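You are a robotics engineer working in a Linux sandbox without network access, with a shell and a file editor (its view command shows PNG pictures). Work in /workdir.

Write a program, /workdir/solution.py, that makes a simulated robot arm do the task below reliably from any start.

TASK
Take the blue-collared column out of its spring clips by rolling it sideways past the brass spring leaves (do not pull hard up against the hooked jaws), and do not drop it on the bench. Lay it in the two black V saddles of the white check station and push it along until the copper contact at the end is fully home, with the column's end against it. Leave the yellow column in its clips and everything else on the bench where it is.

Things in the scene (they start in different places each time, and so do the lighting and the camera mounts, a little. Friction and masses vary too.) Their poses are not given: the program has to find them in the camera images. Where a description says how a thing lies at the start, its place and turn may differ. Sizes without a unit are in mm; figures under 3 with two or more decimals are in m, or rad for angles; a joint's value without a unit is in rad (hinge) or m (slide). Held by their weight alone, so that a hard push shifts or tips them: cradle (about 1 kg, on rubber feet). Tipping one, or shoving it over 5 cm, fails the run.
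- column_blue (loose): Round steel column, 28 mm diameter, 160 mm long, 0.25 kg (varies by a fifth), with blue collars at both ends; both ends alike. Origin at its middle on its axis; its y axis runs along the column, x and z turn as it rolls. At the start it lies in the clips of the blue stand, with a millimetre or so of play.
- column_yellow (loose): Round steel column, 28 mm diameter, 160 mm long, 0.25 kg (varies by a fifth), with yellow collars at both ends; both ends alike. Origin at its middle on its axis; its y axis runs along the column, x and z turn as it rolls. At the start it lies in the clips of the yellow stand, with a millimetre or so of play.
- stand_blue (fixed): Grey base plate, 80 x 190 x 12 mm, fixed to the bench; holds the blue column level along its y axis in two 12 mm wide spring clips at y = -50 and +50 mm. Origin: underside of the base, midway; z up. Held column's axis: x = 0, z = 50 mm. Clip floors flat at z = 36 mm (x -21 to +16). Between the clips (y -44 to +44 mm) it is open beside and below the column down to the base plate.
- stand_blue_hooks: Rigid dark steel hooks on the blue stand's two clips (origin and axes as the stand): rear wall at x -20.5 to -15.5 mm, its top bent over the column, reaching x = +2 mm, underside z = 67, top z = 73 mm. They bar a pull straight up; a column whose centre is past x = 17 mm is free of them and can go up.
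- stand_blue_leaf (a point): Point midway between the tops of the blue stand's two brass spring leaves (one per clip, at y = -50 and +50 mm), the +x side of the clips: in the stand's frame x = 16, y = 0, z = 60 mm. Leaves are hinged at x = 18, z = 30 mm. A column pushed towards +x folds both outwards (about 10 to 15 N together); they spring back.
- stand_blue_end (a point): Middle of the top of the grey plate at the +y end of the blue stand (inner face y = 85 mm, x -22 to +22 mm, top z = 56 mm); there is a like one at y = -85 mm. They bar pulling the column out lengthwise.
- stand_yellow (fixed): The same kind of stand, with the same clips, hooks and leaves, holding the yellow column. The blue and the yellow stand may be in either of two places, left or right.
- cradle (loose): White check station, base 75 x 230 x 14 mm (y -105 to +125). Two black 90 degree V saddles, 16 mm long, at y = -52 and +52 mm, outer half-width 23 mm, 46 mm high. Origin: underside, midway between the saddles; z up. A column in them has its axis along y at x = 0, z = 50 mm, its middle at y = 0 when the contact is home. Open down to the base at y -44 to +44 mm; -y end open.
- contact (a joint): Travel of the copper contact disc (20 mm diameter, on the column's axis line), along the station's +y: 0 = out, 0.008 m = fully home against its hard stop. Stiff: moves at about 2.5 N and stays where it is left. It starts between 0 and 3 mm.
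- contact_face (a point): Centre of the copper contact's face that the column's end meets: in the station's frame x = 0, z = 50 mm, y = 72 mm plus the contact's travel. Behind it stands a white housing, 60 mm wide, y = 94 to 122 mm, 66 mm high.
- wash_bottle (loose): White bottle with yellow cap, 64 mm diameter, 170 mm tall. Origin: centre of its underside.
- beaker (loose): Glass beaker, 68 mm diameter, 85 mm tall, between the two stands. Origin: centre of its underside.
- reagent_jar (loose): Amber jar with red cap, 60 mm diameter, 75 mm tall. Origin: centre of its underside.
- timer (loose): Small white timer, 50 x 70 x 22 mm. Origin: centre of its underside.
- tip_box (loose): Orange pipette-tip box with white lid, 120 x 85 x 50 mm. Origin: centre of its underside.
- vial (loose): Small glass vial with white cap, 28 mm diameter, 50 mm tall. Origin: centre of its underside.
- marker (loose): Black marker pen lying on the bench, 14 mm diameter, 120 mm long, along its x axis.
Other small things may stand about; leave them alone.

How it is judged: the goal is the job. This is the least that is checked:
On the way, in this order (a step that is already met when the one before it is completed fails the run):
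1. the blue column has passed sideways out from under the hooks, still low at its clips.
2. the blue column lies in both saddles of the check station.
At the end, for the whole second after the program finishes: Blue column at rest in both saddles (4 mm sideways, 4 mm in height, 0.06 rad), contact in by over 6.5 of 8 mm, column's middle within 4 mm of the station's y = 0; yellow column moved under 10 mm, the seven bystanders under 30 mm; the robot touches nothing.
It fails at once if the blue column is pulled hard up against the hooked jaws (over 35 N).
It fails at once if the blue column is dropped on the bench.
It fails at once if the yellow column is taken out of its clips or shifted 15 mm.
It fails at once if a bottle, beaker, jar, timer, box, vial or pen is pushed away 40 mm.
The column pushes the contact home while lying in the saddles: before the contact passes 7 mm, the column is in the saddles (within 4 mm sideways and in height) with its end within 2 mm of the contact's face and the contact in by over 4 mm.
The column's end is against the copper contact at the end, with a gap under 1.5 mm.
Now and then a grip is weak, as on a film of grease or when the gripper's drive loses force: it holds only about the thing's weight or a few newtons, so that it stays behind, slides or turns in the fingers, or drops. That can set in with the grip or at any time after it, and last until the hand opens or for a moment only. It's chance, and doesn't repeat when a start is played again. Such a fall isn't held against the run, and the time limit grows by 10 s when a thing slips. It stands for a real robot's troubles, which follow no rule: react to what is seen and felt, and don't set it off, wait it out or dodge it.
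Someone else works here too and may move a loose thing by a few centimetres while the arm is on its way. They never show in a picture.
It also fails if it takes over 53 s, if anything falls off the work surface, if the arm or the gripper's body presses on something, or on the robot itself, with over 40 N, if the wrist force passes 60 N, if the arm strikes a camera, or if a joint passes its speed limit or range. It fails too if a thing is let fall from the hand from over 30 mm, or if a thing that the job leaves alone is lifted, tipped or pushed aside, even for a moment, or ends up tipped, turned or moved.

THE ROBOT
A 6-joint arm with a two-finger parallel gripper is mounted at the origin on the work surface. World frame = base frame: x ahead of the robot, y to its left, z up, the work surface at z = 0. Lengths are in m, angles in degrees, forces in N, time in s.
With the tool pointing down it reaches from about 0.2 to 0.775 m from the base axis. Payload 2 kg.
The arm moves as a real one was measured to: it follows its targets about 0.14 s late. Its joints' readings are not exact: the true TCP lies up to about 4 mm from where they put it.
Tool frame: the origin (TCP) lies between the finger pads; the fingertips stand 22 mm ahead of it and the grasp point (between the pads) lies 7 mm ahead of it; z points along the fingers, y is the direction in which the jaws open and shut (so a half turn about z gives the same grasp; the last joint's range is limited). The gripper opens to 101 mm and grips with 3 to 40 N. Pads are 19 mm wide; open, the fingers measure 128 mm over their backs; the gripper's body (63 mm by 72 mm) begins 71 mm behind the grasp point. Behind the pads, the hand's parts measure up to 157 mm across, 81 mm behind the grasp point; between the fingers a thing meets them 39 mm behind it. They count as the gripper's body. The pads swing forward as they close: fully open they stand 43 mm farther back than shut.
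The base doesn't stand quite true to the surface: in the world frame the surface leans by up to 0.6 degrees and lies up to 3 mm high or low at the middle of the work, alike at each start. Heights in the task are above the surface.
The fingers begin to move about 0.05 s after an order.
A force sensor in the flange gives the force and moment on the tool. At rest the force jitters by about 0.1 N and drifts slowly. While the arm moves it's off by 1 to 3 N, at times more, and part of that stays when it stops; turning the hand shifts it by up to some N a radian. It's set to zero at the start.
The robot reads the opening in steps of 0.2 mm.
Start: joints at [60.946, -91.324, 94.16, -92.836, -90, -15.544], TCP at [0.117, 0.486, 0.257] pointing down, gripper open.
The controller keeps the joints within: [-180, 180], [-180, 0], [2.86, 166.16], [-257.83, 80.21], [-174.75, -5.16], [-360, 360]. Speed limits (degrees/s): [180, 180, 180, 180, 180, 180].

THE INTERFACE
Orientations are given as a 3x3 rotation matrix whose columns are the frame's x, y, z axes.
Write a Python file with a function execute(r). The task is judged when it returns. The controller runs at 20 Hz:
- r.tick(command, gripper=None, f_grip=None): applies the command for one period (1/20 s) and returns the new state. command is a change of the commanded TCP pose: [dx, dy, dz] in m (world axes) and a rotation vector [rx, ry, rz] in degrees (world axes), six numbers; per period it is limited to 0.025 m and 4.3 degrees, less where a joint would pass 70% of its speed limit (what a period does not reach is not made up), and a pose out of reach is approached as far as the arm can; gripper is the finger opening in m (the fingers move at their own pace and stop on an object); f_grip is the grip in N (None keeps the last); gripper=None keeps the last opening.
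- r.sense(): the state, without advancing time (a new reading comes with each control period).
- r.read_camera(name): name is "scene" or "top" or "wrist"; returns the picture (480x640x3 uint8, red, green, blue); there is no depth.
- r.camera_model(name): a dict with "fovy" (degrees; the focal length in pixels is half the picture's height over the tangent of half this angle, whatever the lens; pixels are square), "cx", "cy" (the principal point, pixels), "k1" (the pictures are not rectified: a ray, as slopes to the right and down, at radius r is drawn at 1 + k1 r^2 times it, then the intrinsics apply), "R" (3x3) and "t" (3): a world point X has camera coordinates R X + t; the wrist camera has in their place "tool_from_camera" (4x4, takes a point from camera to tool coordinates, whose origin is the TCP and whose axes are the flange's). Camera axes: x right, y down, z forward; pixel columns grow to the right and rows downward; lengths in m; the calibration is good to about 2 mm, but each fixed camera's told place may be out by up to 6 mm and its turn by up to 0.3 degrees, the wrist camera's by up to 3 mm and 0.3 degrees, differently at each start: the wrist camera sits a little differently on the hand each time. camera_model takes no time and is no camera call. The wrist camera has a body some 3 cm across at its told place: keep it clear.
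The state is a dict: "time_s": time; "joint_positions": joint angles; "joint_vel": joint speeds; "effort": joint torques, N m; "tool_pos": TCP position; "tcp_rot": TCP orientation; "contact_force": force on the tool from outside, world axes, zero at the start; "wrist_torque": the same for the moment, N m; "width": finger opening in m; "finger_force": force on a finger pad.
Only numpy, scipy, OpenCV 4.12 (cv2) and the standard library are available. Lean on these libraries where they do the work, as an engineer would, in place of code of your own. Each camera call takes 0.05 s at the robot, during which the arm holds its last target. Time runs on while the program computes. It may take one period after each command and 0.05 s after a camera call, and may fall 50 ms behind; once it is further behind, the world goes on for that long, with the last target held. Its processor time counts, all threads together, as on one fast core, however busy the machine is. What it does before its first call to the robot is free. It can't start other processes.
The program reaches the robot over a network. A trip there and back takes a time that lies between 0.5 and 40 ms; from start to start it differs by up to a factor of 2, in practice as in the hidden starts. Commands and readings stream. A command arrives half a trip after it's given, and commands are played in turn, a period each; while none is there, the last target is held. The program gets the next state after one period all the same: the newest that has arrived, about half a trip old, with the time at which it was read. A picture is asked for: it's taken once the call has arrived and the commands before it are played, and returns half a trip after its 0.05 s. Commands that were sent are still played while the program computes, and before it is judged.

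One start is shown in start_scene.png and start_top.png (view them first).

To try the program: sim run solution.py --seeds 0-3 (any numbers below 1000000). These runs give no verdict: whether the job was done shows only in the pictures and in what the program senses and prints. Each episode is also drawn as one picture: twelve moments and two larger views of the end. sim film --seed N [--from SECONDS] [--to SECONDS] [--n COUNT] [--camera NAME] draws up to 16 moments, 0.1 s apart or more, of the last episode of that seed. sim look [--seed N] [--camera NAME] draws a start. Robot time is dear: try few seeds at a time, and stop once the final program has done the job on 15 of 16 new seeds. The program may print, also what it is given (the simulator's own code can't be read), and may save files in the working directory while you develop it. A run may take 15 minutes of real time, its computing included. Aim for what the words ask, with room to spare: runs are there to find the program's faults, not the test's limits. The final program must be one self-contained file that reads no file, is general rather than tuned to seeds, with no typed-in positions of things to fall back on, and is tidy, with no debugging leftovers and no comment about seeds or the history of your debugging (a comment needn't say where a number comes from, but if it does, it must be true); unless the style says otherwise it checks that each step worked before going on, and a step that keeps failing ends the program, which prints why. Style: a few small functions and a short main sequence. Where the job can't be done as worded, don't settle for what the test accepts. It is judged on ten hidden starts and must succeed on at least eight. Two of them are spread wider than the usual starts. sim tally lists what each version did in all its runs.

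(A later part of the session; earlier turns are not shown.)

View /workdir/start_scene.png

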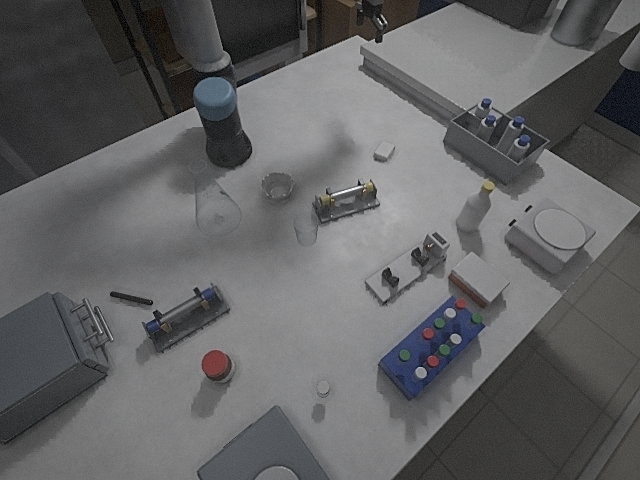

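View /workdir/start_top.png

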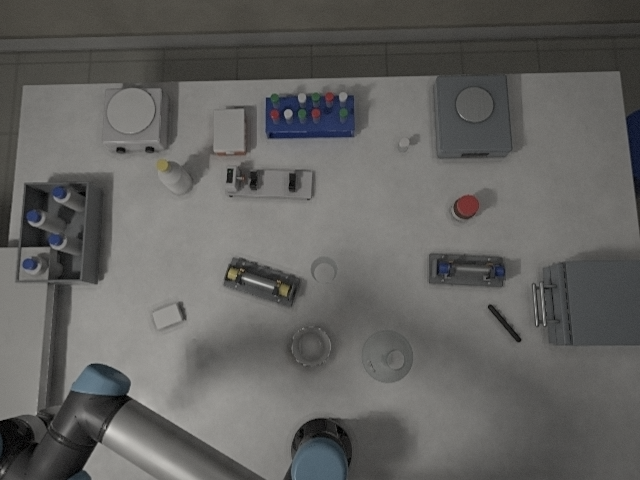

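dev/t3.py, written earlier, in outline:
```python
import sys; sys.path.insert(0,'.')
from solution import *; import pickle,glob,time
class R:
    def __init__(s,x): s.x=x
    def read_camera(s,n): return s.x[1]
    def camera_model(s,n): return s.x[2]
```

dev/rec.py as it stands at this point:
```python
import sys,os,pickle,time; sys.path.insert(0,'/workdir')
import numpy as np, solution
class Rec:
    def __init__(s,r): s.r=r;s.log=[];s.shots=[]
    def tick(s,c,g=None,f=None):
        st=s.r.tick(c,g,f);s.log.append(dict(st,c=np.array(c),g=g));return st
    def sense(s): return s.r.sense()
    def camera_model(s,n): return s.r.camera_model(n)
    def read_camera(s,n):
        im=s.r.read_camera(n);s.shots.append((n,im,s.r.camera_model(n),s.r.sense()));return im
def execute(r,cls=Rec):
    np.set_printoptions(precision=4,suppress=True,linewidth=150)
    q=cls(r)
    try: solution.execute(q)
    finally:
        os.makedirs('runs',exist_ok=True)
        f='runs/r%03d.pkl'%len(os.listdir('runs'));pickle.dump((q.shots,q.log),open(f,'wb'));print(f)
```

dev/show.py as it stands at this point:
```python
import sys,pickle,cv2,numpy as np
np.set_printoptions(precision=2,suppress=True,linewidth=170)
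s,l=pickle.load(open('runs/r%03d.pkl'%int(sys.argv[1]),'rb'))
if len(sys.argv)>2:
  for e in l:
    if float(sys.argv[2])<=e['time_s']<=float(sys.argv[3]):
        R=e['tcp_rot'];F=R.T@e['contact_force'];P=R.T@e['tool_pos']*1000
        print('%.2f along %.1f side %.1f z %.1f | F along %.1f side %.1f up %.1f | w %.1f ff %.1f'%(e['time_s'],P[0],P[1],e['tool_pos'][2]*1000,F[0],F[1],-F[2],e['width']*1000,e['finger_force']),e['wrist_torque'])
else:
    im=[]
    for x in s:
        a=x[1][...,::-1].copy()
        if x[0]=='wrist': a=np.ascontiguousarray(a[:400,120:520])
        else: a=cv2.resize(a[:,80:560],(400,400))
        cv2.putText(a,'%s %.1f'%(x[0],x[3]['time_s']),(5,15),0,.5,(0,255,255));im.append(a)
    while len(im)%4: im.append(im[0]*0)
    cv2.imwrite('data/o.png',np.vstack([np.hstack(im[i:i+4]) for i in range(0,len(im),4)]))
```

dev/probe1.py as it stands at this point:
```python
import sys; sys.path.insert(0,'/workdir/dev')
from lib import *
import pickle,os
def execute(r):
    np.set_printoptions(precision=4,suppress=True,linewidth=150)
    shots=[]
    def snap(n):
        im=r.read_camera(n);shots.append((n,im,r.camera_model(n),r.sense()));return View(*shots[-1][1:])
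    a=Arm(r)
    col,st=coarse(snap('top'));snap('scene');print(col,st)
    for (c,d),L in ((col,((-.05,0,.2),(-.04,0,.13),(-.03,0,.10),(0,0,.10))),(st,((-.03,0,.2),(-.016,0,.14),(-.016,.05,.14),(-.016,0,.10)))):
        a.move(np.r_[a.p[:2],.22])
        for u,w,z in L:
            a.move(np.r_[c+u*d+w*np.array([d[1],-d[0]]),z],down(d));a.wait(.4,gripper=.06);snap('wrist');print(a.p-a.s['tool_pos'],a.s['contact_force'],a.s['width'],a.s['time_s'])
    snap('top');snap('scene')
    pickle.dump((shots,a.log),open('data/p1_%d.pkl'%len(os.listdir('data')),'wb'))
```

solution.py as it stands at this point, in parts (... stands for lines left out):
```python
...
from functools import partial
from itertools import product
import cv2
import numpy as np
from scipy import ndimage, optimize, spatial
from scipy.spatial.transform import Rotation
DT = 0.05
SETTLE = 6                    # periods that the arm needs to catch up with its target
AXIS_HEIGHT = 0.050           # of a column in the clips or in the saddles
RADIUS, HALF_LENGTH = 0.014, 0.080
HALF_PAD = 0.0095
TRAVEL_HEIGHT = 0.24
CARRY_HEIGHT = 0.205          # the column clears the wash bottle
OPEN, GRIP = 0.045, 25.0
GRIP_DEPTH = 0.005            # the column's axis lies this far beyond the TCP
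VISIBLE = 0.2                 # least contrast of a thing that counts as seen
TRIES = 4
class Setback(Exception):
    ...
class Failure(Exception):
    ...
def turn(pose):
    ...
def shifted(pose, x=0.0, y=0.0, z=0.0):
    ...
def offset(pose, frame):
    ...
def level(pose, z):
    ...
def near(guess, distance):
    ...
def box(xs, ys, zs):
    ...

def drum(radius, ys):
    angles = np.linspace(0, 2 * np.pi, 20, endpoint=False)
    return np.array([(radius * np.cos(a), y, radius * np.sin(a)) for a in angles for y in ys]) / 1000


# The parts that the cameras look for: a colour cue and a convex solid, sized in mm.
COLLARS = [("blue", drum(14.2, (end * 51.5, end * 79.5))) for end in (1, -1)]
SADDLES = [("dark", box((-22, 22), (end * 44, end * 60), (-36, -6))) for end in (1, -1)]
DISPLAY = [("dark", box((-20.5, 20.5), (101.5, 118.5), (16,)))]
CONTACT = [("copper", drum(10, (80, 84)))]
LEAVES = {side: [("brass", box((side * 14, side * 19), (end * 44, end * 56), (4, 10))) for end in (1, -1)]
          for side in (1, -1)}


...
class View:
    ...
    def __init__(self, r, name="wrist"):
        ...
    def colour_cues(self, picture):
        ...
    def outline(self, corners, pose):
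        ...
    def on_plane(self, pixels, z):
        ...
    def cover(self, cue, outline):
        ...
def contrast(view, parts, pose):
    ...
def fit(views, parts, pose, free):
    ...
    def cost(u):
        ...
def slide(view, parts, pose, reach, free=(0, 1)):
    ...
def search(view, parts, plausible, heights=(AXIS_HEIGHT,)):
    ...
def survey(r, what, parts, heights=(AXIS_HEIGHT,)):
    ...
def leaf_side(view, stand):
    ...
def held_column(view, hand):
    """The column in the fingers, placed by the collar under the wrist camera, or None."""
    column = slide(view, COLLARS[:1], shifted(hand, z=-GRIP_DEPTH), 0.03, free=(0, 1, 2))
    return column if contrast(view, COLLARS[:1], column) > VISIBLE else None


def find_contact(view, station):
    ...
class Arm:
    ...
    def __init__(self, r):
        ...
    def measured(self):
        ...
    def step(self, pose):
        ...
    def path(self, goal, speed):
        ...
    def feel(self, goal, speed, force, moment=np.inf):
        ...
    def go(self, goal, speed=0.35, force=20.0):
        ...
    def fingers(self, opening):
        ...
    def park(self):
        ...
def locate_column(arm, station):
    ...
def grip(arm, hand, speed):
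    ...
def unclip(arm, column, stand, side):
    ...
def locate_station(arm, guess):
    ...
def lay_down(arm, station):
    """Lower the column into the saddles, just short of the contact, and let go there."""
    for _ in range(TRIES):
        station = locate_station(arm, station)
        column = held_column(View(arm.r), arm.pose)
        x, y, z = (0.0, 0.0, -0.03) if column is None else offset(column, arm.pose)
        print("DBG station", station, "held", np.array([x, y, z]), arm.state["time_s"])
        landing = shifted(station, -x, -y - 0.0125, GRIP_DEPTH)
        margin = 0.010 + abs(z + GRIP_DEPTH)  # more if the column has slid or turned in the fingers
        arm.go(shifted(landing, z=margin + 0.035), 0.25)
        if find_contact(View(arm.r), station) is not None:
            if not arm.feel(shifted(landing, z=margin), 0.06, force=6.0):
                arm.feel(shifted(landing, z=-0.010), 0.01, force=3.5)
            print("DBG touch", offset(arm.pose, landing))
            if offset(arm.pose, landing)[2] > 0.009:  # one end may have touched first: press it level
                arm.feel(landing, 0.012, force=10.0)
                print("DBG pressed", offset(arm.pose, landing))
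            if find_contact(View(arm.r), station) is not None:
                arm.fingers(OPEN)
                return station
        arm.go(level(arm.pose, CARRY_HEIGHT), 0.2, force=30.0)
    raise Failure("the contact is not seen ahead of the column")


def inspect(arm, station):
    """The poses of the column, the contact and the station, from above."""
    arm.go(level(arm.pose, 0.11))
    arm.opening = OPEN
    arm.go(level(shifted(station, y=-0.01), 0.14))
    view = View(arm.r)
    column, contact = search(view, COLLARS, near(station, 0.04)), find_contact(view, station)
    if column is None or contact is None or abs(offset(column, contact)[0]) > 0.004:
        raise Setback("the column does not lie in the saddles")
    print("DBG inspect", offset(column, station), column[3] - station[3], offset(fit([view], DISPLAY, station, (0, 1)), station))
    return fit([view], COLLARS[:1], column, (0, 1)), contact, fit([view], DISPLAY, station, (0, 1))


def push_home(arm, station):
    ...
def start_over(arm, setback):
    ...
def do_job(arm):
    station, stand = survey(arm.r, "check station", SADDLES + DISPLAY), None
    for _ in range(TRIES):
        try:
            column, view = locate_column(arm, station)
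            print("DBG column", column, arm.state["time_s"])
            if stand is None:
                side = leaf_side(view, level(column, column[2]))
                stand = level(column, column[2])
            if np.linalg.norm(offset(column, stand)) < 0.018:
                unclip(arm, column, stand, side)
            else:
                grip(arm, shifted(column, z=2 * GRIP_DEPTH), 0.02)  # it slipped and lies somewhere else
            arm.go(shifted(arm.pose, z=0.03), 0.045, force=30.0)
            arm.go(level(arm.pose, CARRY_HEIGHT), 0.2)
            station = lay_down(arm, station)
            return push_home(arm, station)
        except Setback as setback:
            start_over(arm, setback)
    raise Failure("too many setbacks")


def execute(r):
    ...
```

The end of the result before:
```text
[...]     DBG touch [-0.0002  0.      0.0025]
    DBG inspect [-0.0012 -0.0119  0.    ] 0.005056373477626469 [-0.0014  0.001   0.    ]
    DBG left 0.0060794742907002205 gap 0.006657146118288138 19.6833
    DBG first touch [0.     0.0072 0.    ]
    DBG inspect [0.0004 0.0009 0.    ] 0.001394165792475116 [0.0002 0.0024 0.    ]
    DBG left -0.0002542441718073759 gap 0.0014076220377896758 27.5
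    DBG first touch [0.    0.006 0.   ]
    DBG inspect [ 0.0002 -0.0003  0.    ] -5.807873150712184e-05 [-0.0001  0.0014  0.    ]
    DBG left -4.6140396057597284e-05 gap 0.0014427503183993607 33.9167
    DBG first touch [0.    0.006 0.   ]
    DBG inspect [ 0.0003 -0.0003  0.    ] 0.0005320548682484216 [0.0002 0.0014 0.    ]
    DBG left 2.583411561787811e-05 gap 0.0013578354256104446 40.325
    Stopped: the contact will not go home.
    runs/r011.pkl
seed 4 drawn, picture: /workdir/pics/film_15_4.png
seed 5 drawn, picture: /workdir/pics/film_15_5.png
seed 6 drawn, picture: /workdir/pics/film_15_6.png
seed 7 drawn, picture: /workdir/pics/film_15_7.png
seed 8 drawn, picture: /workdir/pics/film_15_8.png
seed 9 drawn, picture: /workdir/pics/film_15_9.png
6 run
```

```bash
cd /workdir; cat > dev/t7.py <<'E'
import sys; sys.path.insert(0,'dev')
from t3 import *
np.set_printoptions(precision=1)
for k in range(12):
    s,l=pickle.load(open('runs/r%03d.pkl'%k,'rb'))
    ins=[x for x in s if x[0]=='wrist' and x[3]['time_s']>15 and x[3]['width']>.04]
    e=[x for x in l if x['width']<.002 and x['tool_pos'][2]<.075 and x['time_s']<ins[1][3]['time_s']]
    P=np.array([x['tcp_rot'][:,0]@(x['tool_pos']-e[0]['tool_pos']) for x in e])*1000
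    M=np.array([-x['tcp_rot'][:,1]@x['wrist_torque'] for x in e]);M=abs(M-M[8:14].mean())/.3;M[:14]=0
    i1=np.argmax(M>.5);i2=np.argmax(M>2.3);pl=np.median(M[i2:i2+8]);j=np.nonzero(M[i2+4:]>pl+.4)[0];i3=i2+4+j[0] if len(j) else None
    out='%d true gap %.1f left %s over %s plateau %.1f peak %.1f|'%(k,P[i2]-P[i1],i3 and round(P[i3]-P[i2],1),i3 and round(P.max()-P[i3],1),pl,M.max())
    for x in ins[:2]:
        v=V(x);c=search(v,COLLARS,lambda p:np.cos(p[3])>0);ct=slide(v,CONTACT,c,.02);d=slide(v,DISPLAY,c,.02)
        g=[offset(ct,fit([v],[("blue",drum(14.2,ys))],c,(0,1)))[1]*1000 for ys in ((51.5,79.5),(56,80),(56,79),(48,80),(47,79))]
        out+=' gaps %s left %.1f |'%(np.array(g),offset(d,ct)[1]*1000)
    print(out)
E
python3 dev/t7.py
```

```text
0 true gap 3.4 left 7.7 over 2.7 plateau 3.6 peak 5.1| gaps [4.9 3.6 2.6 3.4 2.4] left 7.8 | gaps [ 1.4  0.7 -0.2  0.7 -0.3] left -0.5 |
1 true gap 5.1 left 6.5 over 0.1 plateau 3.4 peak 5.5| gaps [6.2 7.1 4.  4.5 3.5] left 6.7 | gaps [ 1.3  0.6 -0.4  0.3 -0.5] left -0.7 |
2 true gap 4.7 left 7.2 over 0.3 plateau 3.3 peak 4.0| gaps [6.  5.3 4.  4.8 3.7] left 7.5 | gaps [ 1.4  0.7 -0.3  0.6 -0.4] left -0.1 |
3 true gap 5.6 left 5.1 over 0.7 plateau 3.8 peak 5.3| gaps [6.8 5.9 4.7 5.3 4.3] left 5.6 | gaps [ 1.4  0.8 -0.3  0.6 -0.4] left -0.2 |
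4 true gap 7.7 left 5.2 over 3.9 plateau 3.2 peak 5.6| gaps [ 8.6 12.1  7.2  7.9  6.8] left 4.8 | gaps [ 1.1  1.  -0.3  0.6 -0.4] left -0.7 |
5 true gap 3.8 left 7.3 over 0.1 plateau 3.6 peak 6.0| gaps [4.7 5.9 2.6 3.2 2.3] left 7.4 | gaps [ 1.1  0.7 -0.4  0.4 -0.6] left -0.7 |
6 true gap 5.8 left 5.3 over 0.3 plateau 3.2 peak 4.9| gaps [ 6.8 10.6  5.3  6.1  5.1] left 4.6 | gaps [ 1.1  4.8 -0.5  0.4 -0.6] left -0.8 |
7 true gap 4.6 left 7.3 over 0.6 plateau 3.7 peak 5.8| gaps [5.9 7.  4.1 4.7 3.6] left 7.2 | gaps [ 1.1  0.6 -0.5  0.4 -0.6] left -0.6 |
8 true gap 4.8 left 7.6 over 1.5 plateau 3.9 peak 5.5| gaps [6.3 5.5 4.2 5.  4. ] left 7.7 | gaps [ 1.4  0.6 -0.5  0.5 -0.5] left -0.1 |
9 true gap 4.1 left 7.8 over 1.5 plateau 3.4 peak 5.9| gaps [5.4 8.6 3.5 4.2 3.3] left 8.3 | gaps [ 1.5  0.8 -0.3  0.7 -0.3] left 0.1 |
10 true gap 4.1 left 7.6 over 1.4 plateau 3.1 peak 4.9| gaps [5.1 4.2 3.3 4.  3. ] left 7.9 | gaps [ 1.2  0.6 -0.5  0.5 -0.4] left -0.0 |
11 true gap 5.3 left 5.7 over 2.2 plateau 3.3 peak 4.2| gaps [6.7 5.9 4.5 5.4 4.3] left 6.1 | gaps [ 1.4  0.8 -0.2  0.6 -0.4] left -0.1 |
```

```bash
cd /workdir; python3 - <<'E'
s=open('solution.py').read()
def rep(a,b):
    global s
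    assert s.count(a)==1,a
    s=s.replace(a,b)
rep('''COLLARS = [("blue", drum(14.2, (end * 51.5, end * 79.5))) for end in (1, -1)]
''','''COLLARS = [("blue", drum(14.2, (end * 51.5, end * 79.5))) for end in (1, -1)]  # short by their steel rings
WHOLE_COLLAR = [("blue", drum(14.2, (48, 80)))]
''')
rep('return fit([view], COLLARS[:1], column, (0, 1)), contact','return fit([view], WHOLE_COLLAR, column, (0, 1)), contact')
open('solution.py','w').write(s)
E
mk(){ cat > dev/$1.py <<E
import sys; sys.path.insert(0,'/workdir/dev')
import rec, numpy as np
class Fault(rec.Rec):
    n=0;p0=None
    def tick(s,c,g=None,f=None):
        st=s.r.sense();p=st['tool_pos']
        if s.p0 is None and st['finger_force']>10: s.p0=p.copy();s.t0=st['time_s']
        if s.p0 is not None:
            d=np.hypot(*(p-s.p0)[:2]);z=p[2]
            if s.n==0 and ($2): s.n=1;print('FAULT',st['time_s'],p)
            if 0<s.n<5: s.n+=1;g=0.034
        return super().tick(c,g,f)
def execute(r): rec.execute(r,Fault)
E
}
mk f_lift "z>0.075"; mk f_carry "d>0.14"; mk f_hover "d>0.15 and z<0.11"
sim run dev/f_lift.py --seeds 10; sim run dev/f_carry.py --seeds 11-12; sim run dev/f_hover.py --seeds 13
```

```text
seed 10: ran (26.59 s, 0.54 s of it while the program computed)
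  peaks (forces smoothed over 0.04 s; joint_speed as a share of its limit): {'wrist_N': 20.18, 'joint_speed': 0.31}
  printed:
    DBG column [ 0.3936  0.2029  0.0513 -0.2189 -0.0753] 3.1167
    DBG out 0.020471972954773373 0.027 24.195582568645477
    FAULT 7.8833 [0.4177 0.1976 0.077 ]
    DBG station [ 0.6799 -0.0716  0.05   -0.1756  0.    ] held [-0.0033 -0.0014 -0.0135] 11.4333
    DBG touch [ 0.0002 -0.      0.0089]
    DBG inspect [-0.0005 -0.0127  0.    ] 0.008203263207857608 [-0.0004  0.0007  0.    ]
    DBG left 0.005246057593736571 gap 0.00714592818332172 17.25
    DBG first touch [0.    0.008 0.   ]
    DBG inspect [-0.0002 -0.0003  0.    ] 0.0032795041169359773 [0.0001 0.0006 0.    ]
    DBG left -0.0004308825777016397 gap 0.0005246234133317146 25.125
    Done: the column lies in the saddles and the contact is home.
    runs/r012.pkl
seed 10 drawn, picture: /workdir/pics/film_16_10.png
1 run
seed 11: ran (40.08 s, 0.68 s of it while the program computed)
  peaks (forces smoothed over 0.04 s; joint_speed as a share of its limit): {'wrist_N': 14.45, 'joint_speed': 0.46}
  printed:
    DBG column [ 0.5378  0.277   0.0554 -0.2986 -0.0832] 3.325
    DBG out 0.02382755958145765 0.0268 22.837384343147278
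    FAULT 10.45 [0.5339 0.1367 0.2049]
    Setback: the column slipped out of the fingers.
    DBG column [ 0.3328  0.1248  0.0136 -0.0816 -0.0844] 17.6333
    DBG station [ 0.5402 -0.0618  0.05    0.2742  0.    ] held [-0.0007 -0.0022 -0.0055] 25.9167
    DBG touch [-0.0002 -0.      0.0081]
    DBG inspect [-0.0014 -0.0106  0.    ] 0.009006568512240853 [-0.0014 -0.      0.    ]
    DBG left 0.007208157889244264 gap 0.002294423841264208 31.0667
    DBG first touch [-0.     0.008  0.   ]
    DBG inspect [-0.0001 -0.0005  0.    ] 0.005772276922521802 [0.     0.0001 0.    ]
    DBG left -0.00043745610399704185 gap 0.000252645697818429 38.6333
    Done: the column lies in the saddles and the contact is home.
    runs/r013.pkl
seed 12: ran (41.39 s, 0.71 s of it while the program computed)
  peaks (forces smoothed over 0.04 s; joint_speed as a share of its limit): {'wrist_N': 14.88, 'joint_speed': 0.44}
  printed:
    DBG column [ 0.5169 -0.155   0.0532 -0.2046 -0.1043] 4.2917
    DBG out 0.022766061717974354 0.0268 22.643651962280273
    FAULT 11.4083 [ 0.6131 -0.0512  0.2049]
    Setback: the column slipped out of the fingers.
    DBG column [ 0.5499 -0.0156  0.0145  0.6833 -0.1097] 19.7417
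    DBG station [0.6985 0.0228 0.05   0.0889 0.    ] held [-0.0026 -0.0041 -0.007 ] 27.4583
    DBG touch [-0.0002  0.      0.0078]
    DBG inspect [-0.0005 -0.0108  0.    ] -0.00021323667147847558 [-0.0014  0.0009  0.    ]
    DBG left 0.005823157470453423 gap 0.004051694402194609 32.7083
    DBG first touch [-0.      0.0049 -0.    ]
    DBG inspect [ 0.001  -0.0012  0.    ] 0.0018735345659735142 [0.0002 0.0012 0.    ]
    DBG left 5.3092285801347994e-05 gap 0.0004875338156067014 39.9333
    Done: the column lies in the saddles and the contact is home.
    runs/r014.pkl
seed 11 drawn, picture: /workdir/pics/film_18_11.png
seed 12 drawn, picture: /workdir/pics/film_18_12.png
2 run
seed 13: ran (44.68 s, 0.86 s of it while the program computed)
  peaks (forces smoothed over 0.04 s; joint_speed as a share of its limit): {'wrist_N': 29.96, 'joint_speed': 0.36}; upsets: ['cradle was moved 32 mm at 4.8 s']
  printed:
    DBG column [ 0.4967 -0.1918  0.0516 -0.1529 -0.1016] 4.325
    DBG out 0.02423838097869133 0.027 23.292992413043976
    DBG station [ 0.5626  0.0015  0.05   -0.1636  0.    ] held [ 0.     -0.0028 -0.0076] 12.9667
    FAULT 14.0 [ 0.5569 -0.0088  0.1078]
    Setback: the column slipped out of the fingers.
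    DBG column [ 0.5608 -0.0085  0.0516 -0.1577 -0.1036] 22.2917
    DBG station [ 0.5629  0.0014  0.05   -0.1616  0.    ] held [-0.0002 -0.0037 -0.0071] 30.2417
    DBG touch [-0.0002  0.0001  0.0102]
    DBG pressed [-0.0003  0.0002  0.0068]
    DBG inspect [-0.0008 -0.0104  0.    ] -0.0012214139175871774 [-0.0014  0.001   0.    ]
    DBG left 0.006262588826821401 gap 0.002973452082067317 36.05
    DBG first touch [0.     0.0049 0.    ]
    DBG inspect [ 0.0005 -0.002   0.    ] -0.003644945581064013 [ 0.0002 -0.      0.    ]
    DBG left -0.0003238998011879895 gap 0.00041993326067051154 43.2167
    Done: the column lies in the saddles and the contact is home.
    runs/r015.pkl
seed 13 drawn, picture: /workdir/pics/film_19_13.png
1 run
```

View /workdir/pics/film_18_11.png

```bash
cd /workdir; python3 dev/show.py 14; python3 dev/show.py 15 32.5 34 | awk 'NR%2==0'; echo; python3 dev/show.py 13 20.3 22.5 | awk 'NR%2==0'; python3 - <<'E'
import pickle,numpy as np
s,l=pickle.load(open('runs/r015.pkl','rb'))
print([(round(e['time_s'],2),e['contact_force'].round(1)) for e in l if np.linalg.norm(e['contact_force'])>17])
E
```

View /workdir/data/o.png

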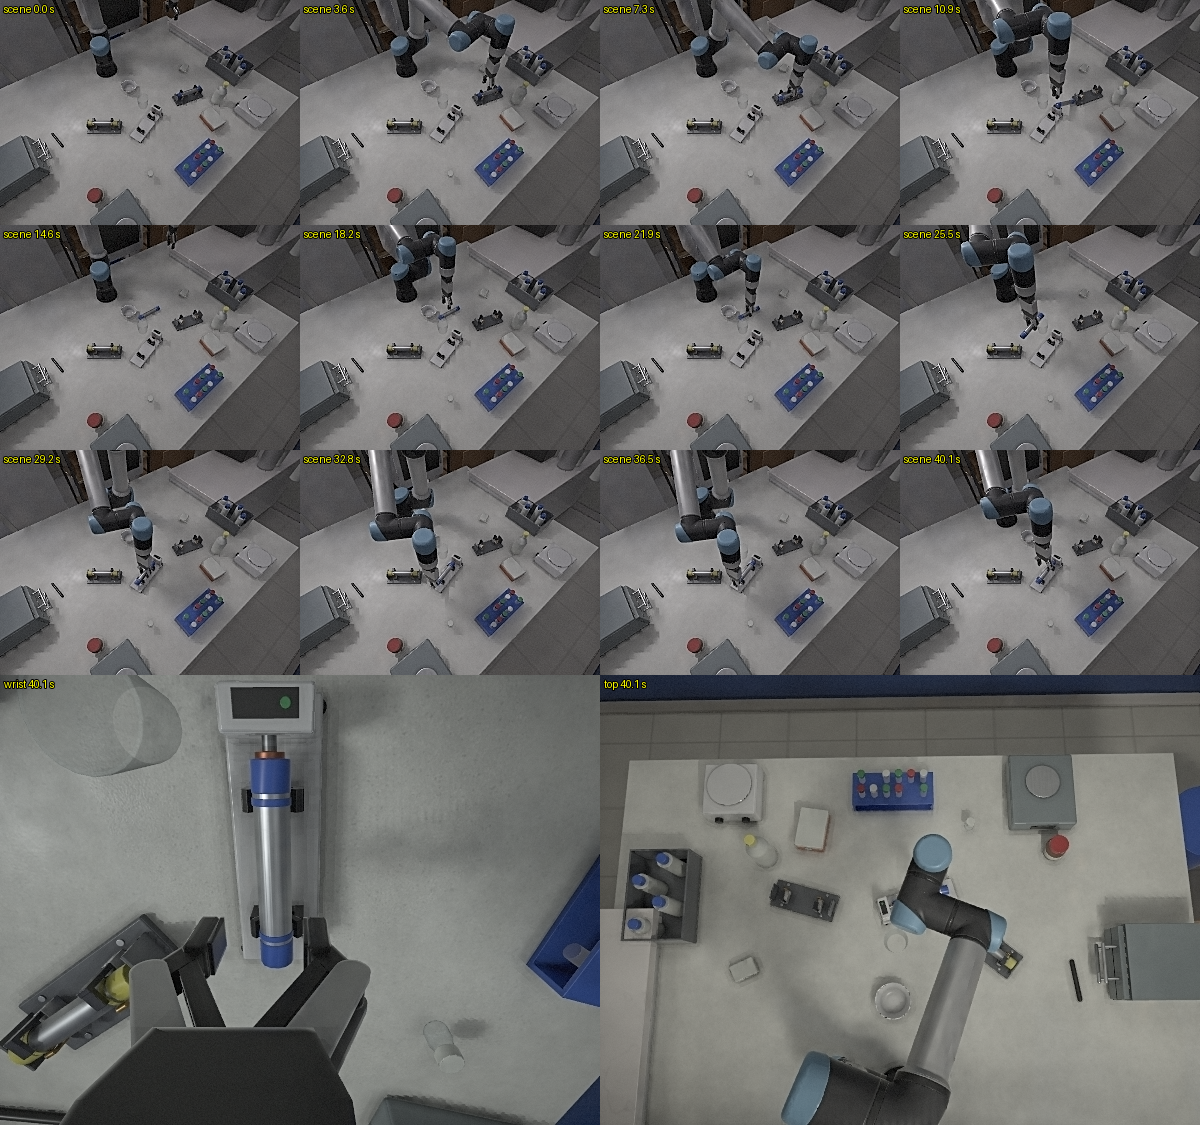

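```text
32.59 along 83.2 side 555.3 z 67.0 | F along 0.5 side -0.3 up -0.7 | w 26.8 ff 22.8 [ 0.07  0.29 -0.03]
32.69 along 83.2 side 555.3 z 66.9 | F along 0.4 side -0.8 up -0.4 | w 26.8 ff 22.8 [ 0.08  0.35 -0.03]
32.79 along 83.2 side 555.3 z 66.4 | F along 0.2 side -1.0 up 0.3 | w 26.8 ff 22.9 [ 0.11  0.51 -0.06]
32.89 along 83.2 side 555.3 z 65.6 | F along 0.7 side -1.8 up 2.1 | w 26.8 ff 23.1 [ 0.16  0.81 -0.11]
32.99 along 83.2 side 555.2 z 64.7 | F along 0.9 side -3.1 up 3.0 | w 26.8 ff 23.2 [ 0.28  1.04 -0.14]
33.09 along 83.2 side 555.1 z 64.8 | F along 0.1 side -2.1 up 2.6 | w 26.8 ff 23.2 [-0.08  0.95 -0.12]
33.19 along 83.2 side 555.1 z 65.0 | F along -0.1 side -1.7 up 1.6 | w 26.8 ff 23.1 [-0.2   0.83 -0.1 ]
33.29 along 83.2 side 555.0 z 65.1 | F along -0.3 side -1.9 up 1.4 | w 26.8 ff 23.1 [-0.22  0.78 -0.1 ]
33.39 along 83.2 side 555.1 z 64.9 | F along -0.2 side -2.1 up 2.3 | w 26.8 ff 23.1 [-0.06  0.87 -0.11]
33.49 along 83.3 side 555.1 z 64.1 | F along 0.6 side -2.9 up 2.9 | w 26.8 ff 23.3 [ 0.16  1.03 -0.15]
33.59 along 83.3 side 555.1 z 63.0 | F along 1.7 side -3.0 up 3.7 | w 26.8 ff 23.4 [ 0.48  0.97 -0.14]
33.69 along 83.3 side 555.2 z 62.0 | F along 2.0 side -8.1 up 14.6 | w 26.8 ff 24.6 [ 0.83  2.59 -0.07]
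33.79 along 83.2 side 555.3 z 61.6 | F along 1.8 side -15.3 up 28.8 | w 26.8 ff 26.0 [ 1.22  4.95 -0.07]
33.89 along 83.3 side 555.2 z 61.8 | F along 0.7 side -8.4 up 13.6 | w 26.8 ff 24.4 [ 0.58  2.88 -0.07]
33.99 along 83.4 side 555.0 z 62.0 | F along 0.8 side -5.7 up 8.4 | w 26.8 ff 23.9 [ 0.36  1.95 -0.06]

20.37 along 149.8 side 321.6 z 39.4 | F along 0.2 side 0.6 up 0.7 | w 45.0 ff 0.0 [ 0.14 -0.01 -0.01]
20.47 along 149.8 side 321.6 z 37.5 | F along 0.4 side 0.3 up 0.5 | w 45.0 ff 0.0 [ 0.14 -0.01 -0.  ]
20.57 along 149.8 side 321.6 z 35.5 | F along 0.4 side 0.7 up 0.8 | w 45.0 ff 0.0 [ 0.15 -0.   -0.01]
20.67 along 149.8 side 321.6 z 33.6 | F along 0.2 side 0.1 up 0.8 | w 45.0 ff 0.0 [ 0.15 -0.01 -0.  ]
20.77 along 149.8 side 321.6 z 31.6 | F along 0.4 side 0.1 up 0.6 | w 45.0 ff 0.0 [ 0.15  0.   -0.  ]
20.87 along 149.8 side 321.6 z 29.7 | F along 0.2 side 0.2 up 0.8 | w 45.0 ff 0.0 [ 0.15  0.   -0.01]
20.97 along 149.8 side 321.6 z 27.7 | F along 0.6 side -0.1 up 1.1 | w 45.0 ff 0.0 [ 0.15 -0.01 -0.01]
21.07 along 149.8 side 321.6 z 25.8 | F along 0.3 side -0.1 up 1.0 | w 45.0 ff 0.0 [ 0.16 -0.01 -0.01]
21.17 along 149.8 side 321.5 z 24.3 | F along 0.3 side 0.4 up 1.2 | w 45.0 ff 0.0 [ 0.15  0.   -0.01]
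21.27 along 149.8 side 321.5 z 23.7 | F along 0.5 side 0.8 up 0.9 | w 45.0 ff 0.0 [ 0.16 -0.01 -0.01]
21.37 along 149.8 side 321.5 z 23.5 | F along 0.5 side 0.6 up 1.0 | w 45.0 ff 0.0 [ 0.15 -0.01 -0.01]
21.47 along 149.8 side 321.5 z 23.5 | F along 0.7 side 0.6 up 0.9 | w 41.0 ff 0.0 [ 0.15 -0.01 -0.01]
21.57 along 149.8 side 321.5 z 23.5 | F along 0.5 side 0.8 up 0.9 | w 28.4 ff 0.2 [ 0.15  0.01 -0.01]
21.67 along 149.8 side 321.7 z 23.7 | F along 0.3 side -1.3 up 6.4 | w 27.0 ff 21.4 [ 0.04  0.48 -0.02]
21.77 along 149.8 side 321.7 z 23.7 | F along 0.2 side -1.2 up 6.1 | w 27.0 ff 21.4 [ 0.05  0.47 -0.03]
21.87 along 149.8 side 321.6 z 23.8 | F along 0.8 side 0.5 up -1.4 | w 26.8 ff 22.6 [ 0.22 -0.08 -0.  ]
21.97 along 149.8 side 321.3 z 25.6 | F along 1.0 side 0.1 up -2.0 | w 26.8 ff 22.6 [ 0.2  -0.01 -0.01]
22.07 along 149.8 side 321.3 z 29.2 | F along 0.6 side 0.5 up -2.3 | w 26.8 ff 22.6 [ 0.2  -0.02 -0.01]
22.17 along 149.8 side 321.4 z 33.4 | F along 0.4 side 0.1 up -1.6 | w 26.8 ff 22.6 [ 0.2  -0.01 -0.01]
22.27 along 149.8 side 321.4 z 37.6 | F along 0.8 side 0.4 up -2.8 | w 26.8 ff 22.6 [ 0.2  -0.02 -0.01]
22.37 along 149.8 side 321.4 z 41.9 | F along 0.3 side 0.3 up -2.7 | w 26.8 ff 22.6 [ 0.21 -0.01 -0.01]
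22.47 along 149.8 side 321.4 z 46.1 | F along 0.7 side 0.7 up -2.8 | w 26.8 ff 22.6 [ 0.21 -0.01 -0.01]
[(33.74, array([-11.5,   3.7,  22.1])), (33.79, array([-14.8,   4.2,  28.8])), (33.84, array([-12.5,   3.2,  22.6]))]
```

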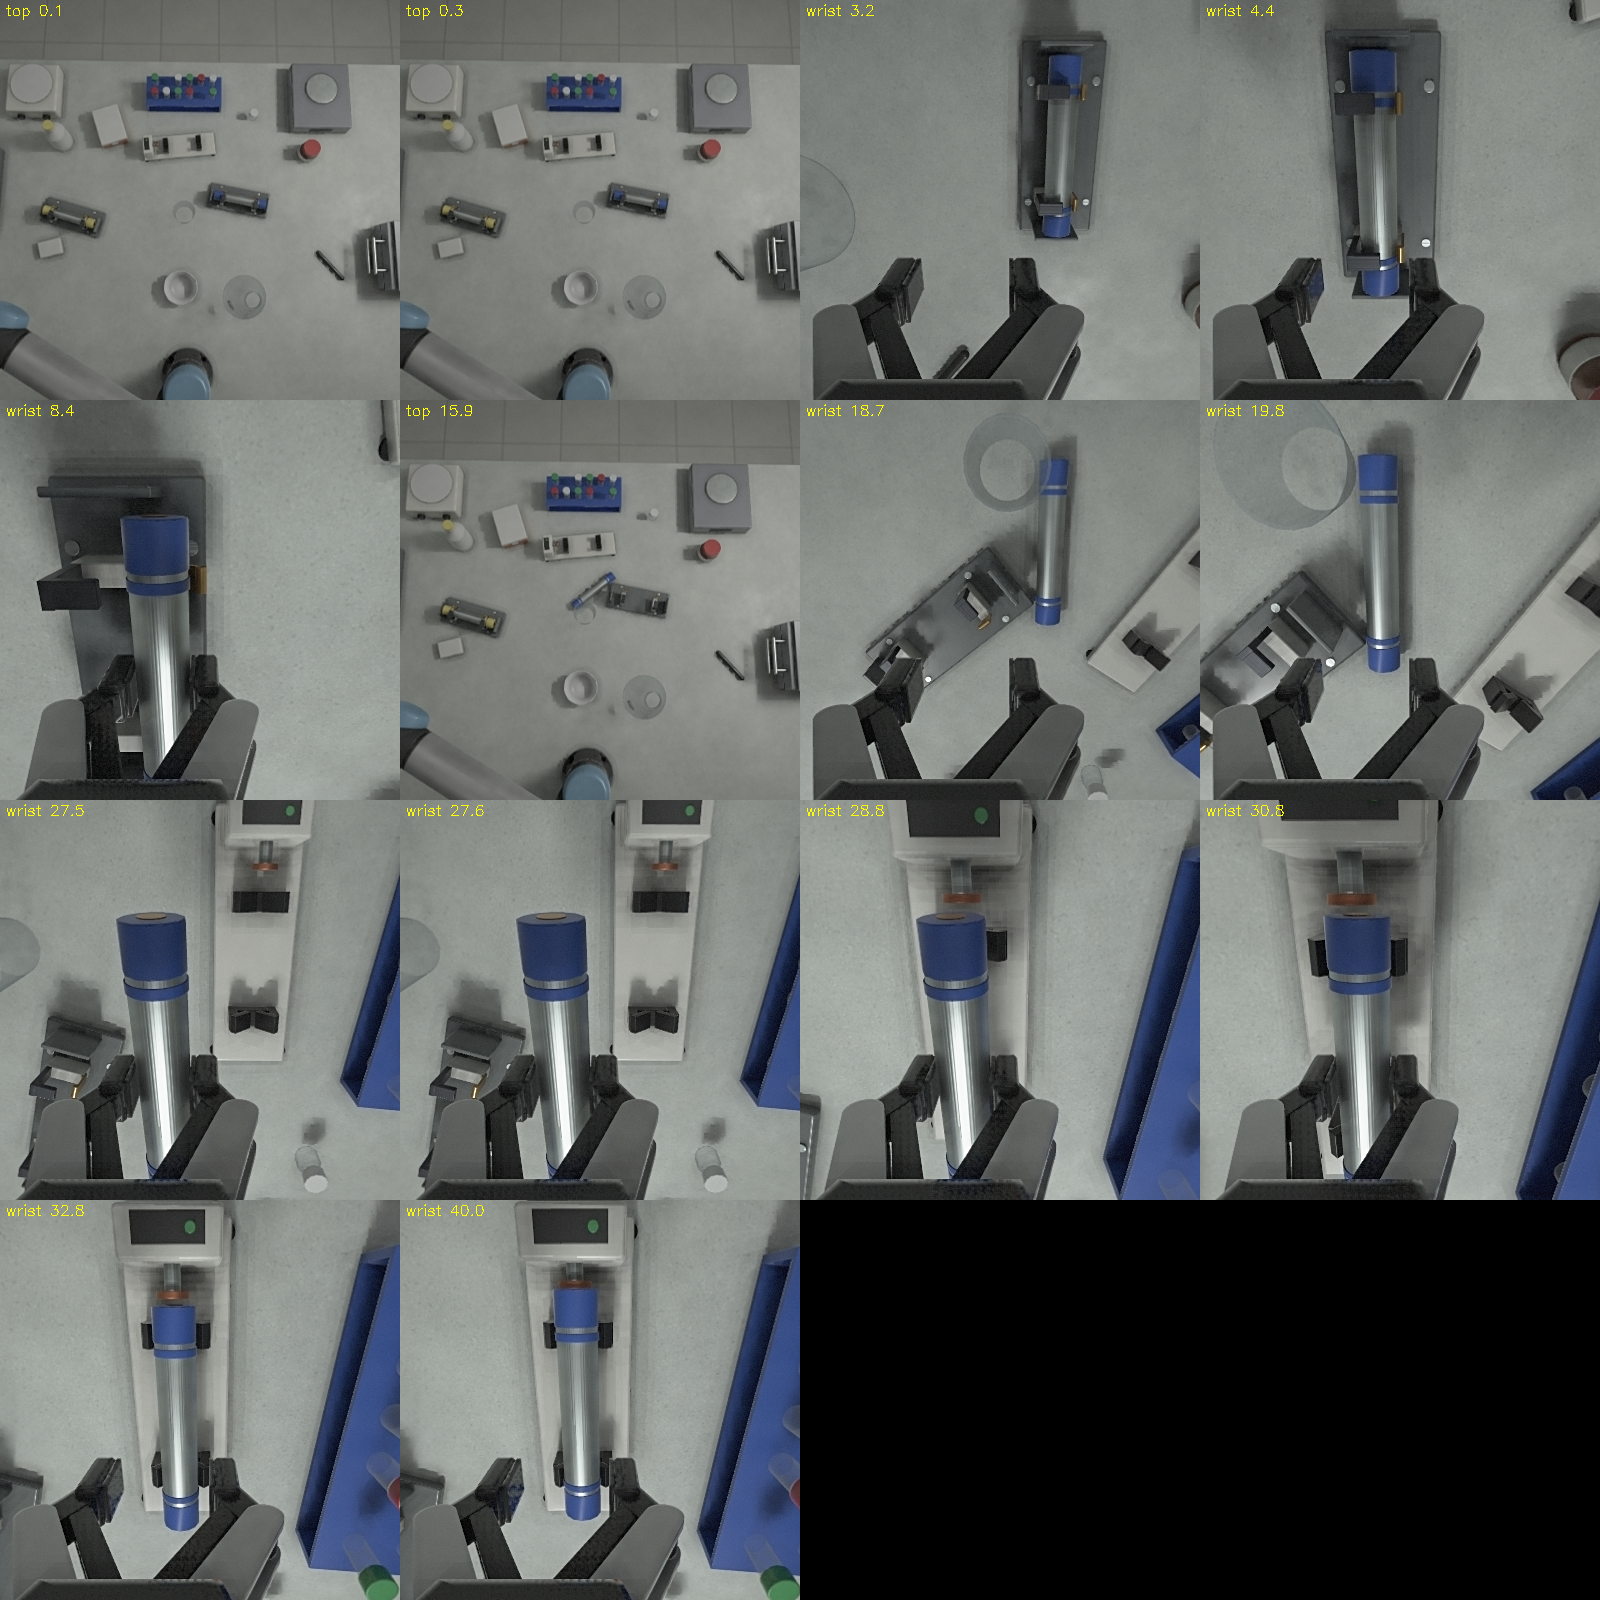

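```bash
cd /workdir; cat > dev/t8.py <<'E'
import sys; sys.path.insert(0,'dev')
from t3 import *
for k in (13,14,15,6,7,8):
    s,l=pickle.load(open('runs/r%03d.pkl'%k,'rb'))
    i=[j for j,x in enumerate(s) if x[0]=='top'][-1]
    vs=[V(s[i+1]),V(s[i+2])]
    g=search(vs[1],COLLARS,lambda p:np.cos(p[3])>0,(.05,.014))
    for rad,lo,hi in ((14.2,51.5,79.5),(14.2,48,80),(14.6,48,80),(15,47,80),(14.2,50,80)):
        C=[("blue", drum(rad, (e * lo, e * hi))) for e in (1, -1)]
        print(k,rad,lo,hi,fit(vs,C,g,range(5)),fit(vs,C,g,range(4))[2].round(4),[round(contrast(v,C,g),2) for v in vs])
E
python3 dev/t8.py
```

```text
13 14.2 51.5 79.5 [ 0.3328  0.1248  0.0136 -0.0816 -0.0844] 0.0147 [np.float64(0.7), np.float64(0.67)]
13 14.2 48 80 [ 0.3329  0.125   0.0131 -0.0808 -0.0296] 0.0136 [np.float64(0.64), np.float64(0.61)]
13 14.6 48 80 [ 0.333   0.125   0.0119 -0.0802 -0.0299] 0.0125 [np.float64(0.63), np.float64(0.6)]
13 15 47 80 [ 0.333   0.1252  0.011  -0.0807 -0.0327] 0.0117 [np.float64(0.61), np.float64(0.57)]
13 14.2 50 80 [ 0.3328  0.1247  0.013  -0.0818 -0.0422] 0.0136 [np.float64(0.67), np.float64(0.64)]
14 14.2 51.5 79.5 [ 0.5499 -0.0156  0.0145  0.6833 -0.1097] 0.0163 [np.float64(0.67), np.float64(0.66)]
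14 14.2 48 80 [ 0.5498 -0.0154  0.0141  0.6823 -0.0325] 0.0154 [np.float64(0.66), np.float64(0.61)]
14 14.6 48 80 [ 0.5499 -0.0153  0.0132  0.6839 -0.046 ] 0.0147 [np.float64(0.65), np.float64(0.6)]
14 15 47 80 [ 0.5498 -0.0154  0.0132  0.6815 -0.0407] 0.0142 [np.float64(0.63), np.float64(0.57)]
14 14.2 50 80 [ 0.55   -0.0157  0.0135  0.6832 -0.0586] 0.0153 [np.float64(0.69), np.float64(0.64)]
15 14.2 51.5 79.5 [ 0.5608 -0.0085  0.0516 -0.1577 -0.1036] 0.0539 [np.float64(0.66), np.float64(0.63)]
15 14.2 48 80 [ 0.5607 -0.0076  0.0513 -0.1616 -0.0456] 0.0534 [np.float64(0.6), np.float64(0.58)]
15 14.6 48 80 [ 0.5607 -0.0076  0.0501 -0.1616 -0.0533] 0.0525 [np.float64(0.59), np.float64(0.57)]
15 15 47 80 [ 0.5605 -0.0076  0.0498 -0.1604 -0.0487] 0.0516 [np.float64(0.57), np.float64(0.55)]
15 14.2 50 80 [ 0.5605 -0.0081  0.0507 -0.1614 -0.0775] 0.0534 [np.float64(0.64), np.float64(0.61)]
6 14.2 51.5 79.5 [ 0.545   0.1616  0.0488 -0.2647 -0.1079] 0.0522 [np.float64(0.41), np.float64(0.43)]
6 14.2 48 80 [ 0.545   0.1617  0.0476 -0.2633 -0.0761] 0.0503 [np.float64(0.38), np.float64(0.4)]
6 14.6 48 80 [ 0.545   0.1617  0.0469 -0.2646 -0.0839] 0.0495 [np.float64(0.38), np.float64(0.39)]
6 15 47 80 [ 0.545   0.1617  0.0457 -0.2614 -0.0881] 0.0487 [np.float64(0.36), np.float64(0.38)]
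6 14.2 50 80 [ 0.5449  0.1615  0.0478 -0.2646 -0.0769] 0.0506 [np.float64(0.4), np.float64(0.42)]
7 14.2 51.5 79.5 [ 0.3727 -0.2833  0.0487 -0.1435 -0.1098] 0.0522 [np.float64(0.53), np.float64(0.53)]
7 14.2 48 80 [ 0.3728 -0.2833  0.0475 -0.1417 -0.0775] 0.0504 [np.float64(0.49), np.float64(0.49)]
7 14.6 48 80 [ 0.3728 -0.2833  0.0469 -0.1436 -0.0814] 0.0499 [np.float64(0.49), np.float64(0.48)]
7 15 47 80 [ 0.3729 -0.2834  0.0463 -0.1401 -0.0697] 0.0492 [np.float64(0.47), np.float64(0.46)]
7 14.2 50 80 [ 0.3726 -0.2836  0.0478 -0.1434 -0.0894] 0.0507 [np.float64(0.52), np.float64(0.51)]
8 14.2 51.5 79.5 [ 0.4807 -0.1518  0.0529 -0.173  -0.0971] 0.0556 [np.float64(0.56), np.float64(0.55)]
8 14.2 48 80 [ 0.4805 -0.152   0.0514 -0.1725 -0.0634] 0.0537 [np.float64(0.52), np.float64(0.51)]
8 14.6 48 80 [ 0.4804 -0.1519  0.0499 -0.1702 -0.0756] 0.0526 [np.float64(0.52), np.float64(0.5)]
8 15 47 80 [ 0.4803 -0.1518  0.0492 -0.1698 -0.0746] 0.0516 [np.float64(0.5), np.float64(0.48)]
8 14.2 50 80 [ 0.4806 -0.1521  0.0514 -0.173  -0.075 ] 0.0538 [np.float64(0.55), np.float64(0.53)]
```

```bash
cd /workdir; python3 - <<'E'
s=open('solution.py').read()
def rep(a,b,n=1):
    global s
    assert s.count(a)==n,a
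    s=s.replace(a,b)
rep('''COLLARS = [("blue", drum(14.2, (end * 51.5, end * 79.5))) for end in (1, -1)]  # short by their steel rings
WHOLE_COLLAR = [("blue", drum(14.2, (48, 80)))]
''','''COLLARS = [("blue", drum(14.2, (end * 48, end * 80))) for end in (1, -1)]
HELD_COLLAR = [("blue", drum(14.2, (51.5, 79.5)))]  # less its steel ring, so that its size gives its depth
''')
rep('WHOLE_COLLAR','COLLARS[:1]')
rep('slide(view, COLLARS[:1], shifted(hand','slide(view, HELD_COLLAR, shifted(hand')
rep('contrast(view, COLLARS[:1], column)','contrast(view, HELD_COLLAR, column)')
rep('if np.linalg.norm(offset(column, stand)) < 0.018:','if all(abs(offset(column, stand)) < 0.02):')
rep('arm.feel(landing, 0.012, force=10.0)','arm.feel(landing, 0.01, force=8.0)')
rep('-y - 0.0125','-y - 0.013')
open('solution.py','w').write(s)
E
cat > dev/f_weak.py <<'E'
import sys; sys.path.insert(0,'/workdir/dev')
import rec, numpy as np
class Fault(rec.Rec):
    phase=0
    def tick(s,c,g=None,f=None):
        if s.phase==0 and g==0: s.phase=1
        if s.phase==1 and g>0: s.phase=2
        return super().tick(c,g,3.0 if s.phase==1 else f)
def execute(r): rec.execute(r,Fault)
E
sed 's/if 0<s.n<5: s.n+=1;g=0.034/if 0<s.n<12: s.n+=1;g=0.032/; s/z>0.075/z>s.p0[2]+0.004/' dev/f_lift.py > dev/f_stay.py
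cat > dev/f_far.py <<'E'
import sys; sys.path.insert(0,'/workdir/dev')
import rec, solution
real=solution.survey;n=[0]
def survey(r,what,*a):
    p=real(r,what,*a);n[0]+=1
    return solution.shifted(p,x=0.06,y=0.03) if n[0]==1 else p
solution.survey=survey
def execute(r): rec.execute(r)
E
sim run dev/f_weak.py --seeds 14; sim run dev/f_stay.py --seeds 15; sim run dev/f_far.py --seeds 16
```

```text
seed 14: ran (31.02 s, 0.52 s of it while the program computed)
  peaks (forces smoothed over 0.04 s; joint_speed as a share of its limit): {'wrist_N': 11.38, 'joint_speed': 0.5}
  printed:
    DBG column [ 0.3898 -0.3111  0.0487  0.2111 -0.0594] 4.625
    DBG out 0.015659472985782807 0.0444 4.875946640968323
    DBG out 0.02057049794133882 0.050800000000000005 3.948342204093933
    DBG station [ 0.7    -0.018   0.05   -0.0344  0.    ] held [-0.0012 -0.002  -0.0239] 13.6667
    DBG touch [-0.0001 -0.0003  0.0166]
    DBG pressed [0. 0. 0.]
    DBG inspect [ 0.0003 -0.0122  0.    ] 0.0009298856264420771 [-0.0007  0.0003  0.    ]
    DBG left 0.005783847022654697 gap 0.00618284340907354 21.8
    DBG first touch [0.0001 0.0069 0.0001]
    DBG inspect [ 0.0009 -0.0006  0.    ] 0.002067991079290829 [0.0002 0.0001 0.    ]
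    DBG left -0.00012945615736827685 gap 0.0004258857402013033 29.5667
    Done: the column lies in the saddles and the contact is home.
    runs/r016.pkl
seed 14 drawn, picture: /workdir/pics/film_20_14.png
1 run
seed 15: ran (26.72 s, 0.57 s of it while the program computed)
  peaks (forces smoothed over 0.04 s; joint_speed as a share of its limit): {'wrist_N': 20.32, 'joint_speed': 0.26}
  printed:
    DBG column [ 0.5616  0.1587  0.0529 -0.2813 -0.0487] 3.5583
    DBG out 0.02074802961283057 0.0268 24.106403589248657
    FAULT 7.975 [0.5847 0.1521 0.064 ]
    DBG station [ 0.6643 -0.0098  0.05   -0.1165  0.    ] held [-0.0038 -0.0006 -0.0162] 11.225
    DBG touch [ 0.0002 -0.      0.0132]
    DBG pressed [ 0.0005 -0.0001  0.0128]
    DBG inspect [-0.     -0.0134  0.    ] 0.0010303790987298556 [-0.001   0.0013  0.    ]
    DBG left 0.006029652990537235 gap 0.007955224556637832 17.5
    DBG first touch [0.     0.0057 0.    ]
    DBG inspect [ 0.0011 -0.      0.    ] 0.005168827543672344 [0.0002 0.0009 0.    ]
    DBG left 9.335565422398868e-05 gap 0.0003200244593061352 25.275
    Done: the column lies in the saddles and the contact is home.
    runs/r017.pkl
seed 15 drawn, picture: /workdir/pics/film_21_15.png
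1 run
seed 16: ran (28.87 s, 0.58 s of it while the program computed)
  peaks (forces smoothed over 0.04 s; joint_speed as a share of its limit): {'wrist_N': 15.02, 'joint_speed': 0.39}; upsets: ['cradle was moved 20 mm at 11.7 s']
  printed:
    DBG column [ 0.5108 -0.2399  0.0508 -0.1034 -0.049 ] 4.5417
    DBG out 0.021727422947852567 0.027 22.528793513774872
    DBG station [0.5534 0.0953 0.05   0.2616 0.    ] held [-0.0024 -0.002  -0.0083] 13.75
    DBG touch [-0.0002  0.      0.004 ]
    DBG inspect [-0.0015 -0.0127  0.    ] 0.006448746324710708 [-0.0014  0.0009  0.    ]
    DBG left 0.007826521589792267 gap 0.0050982780696155125 19.5083
    DBG first touch [0.     0.0076 0.    ]
    DBG inspect [0. 0. 0.] 0.005003964199944644 [0.0001 0.0009 0.    ]
    DBG left 0.00014527145096875942 gap 0.0003748664443117761 27.425
    Done: the column lies in the saddles and the contact is home.
    runs/r018.pkl
seed 16 drawn, picture: /workdir/pics/film_22_16.png
1 run
```

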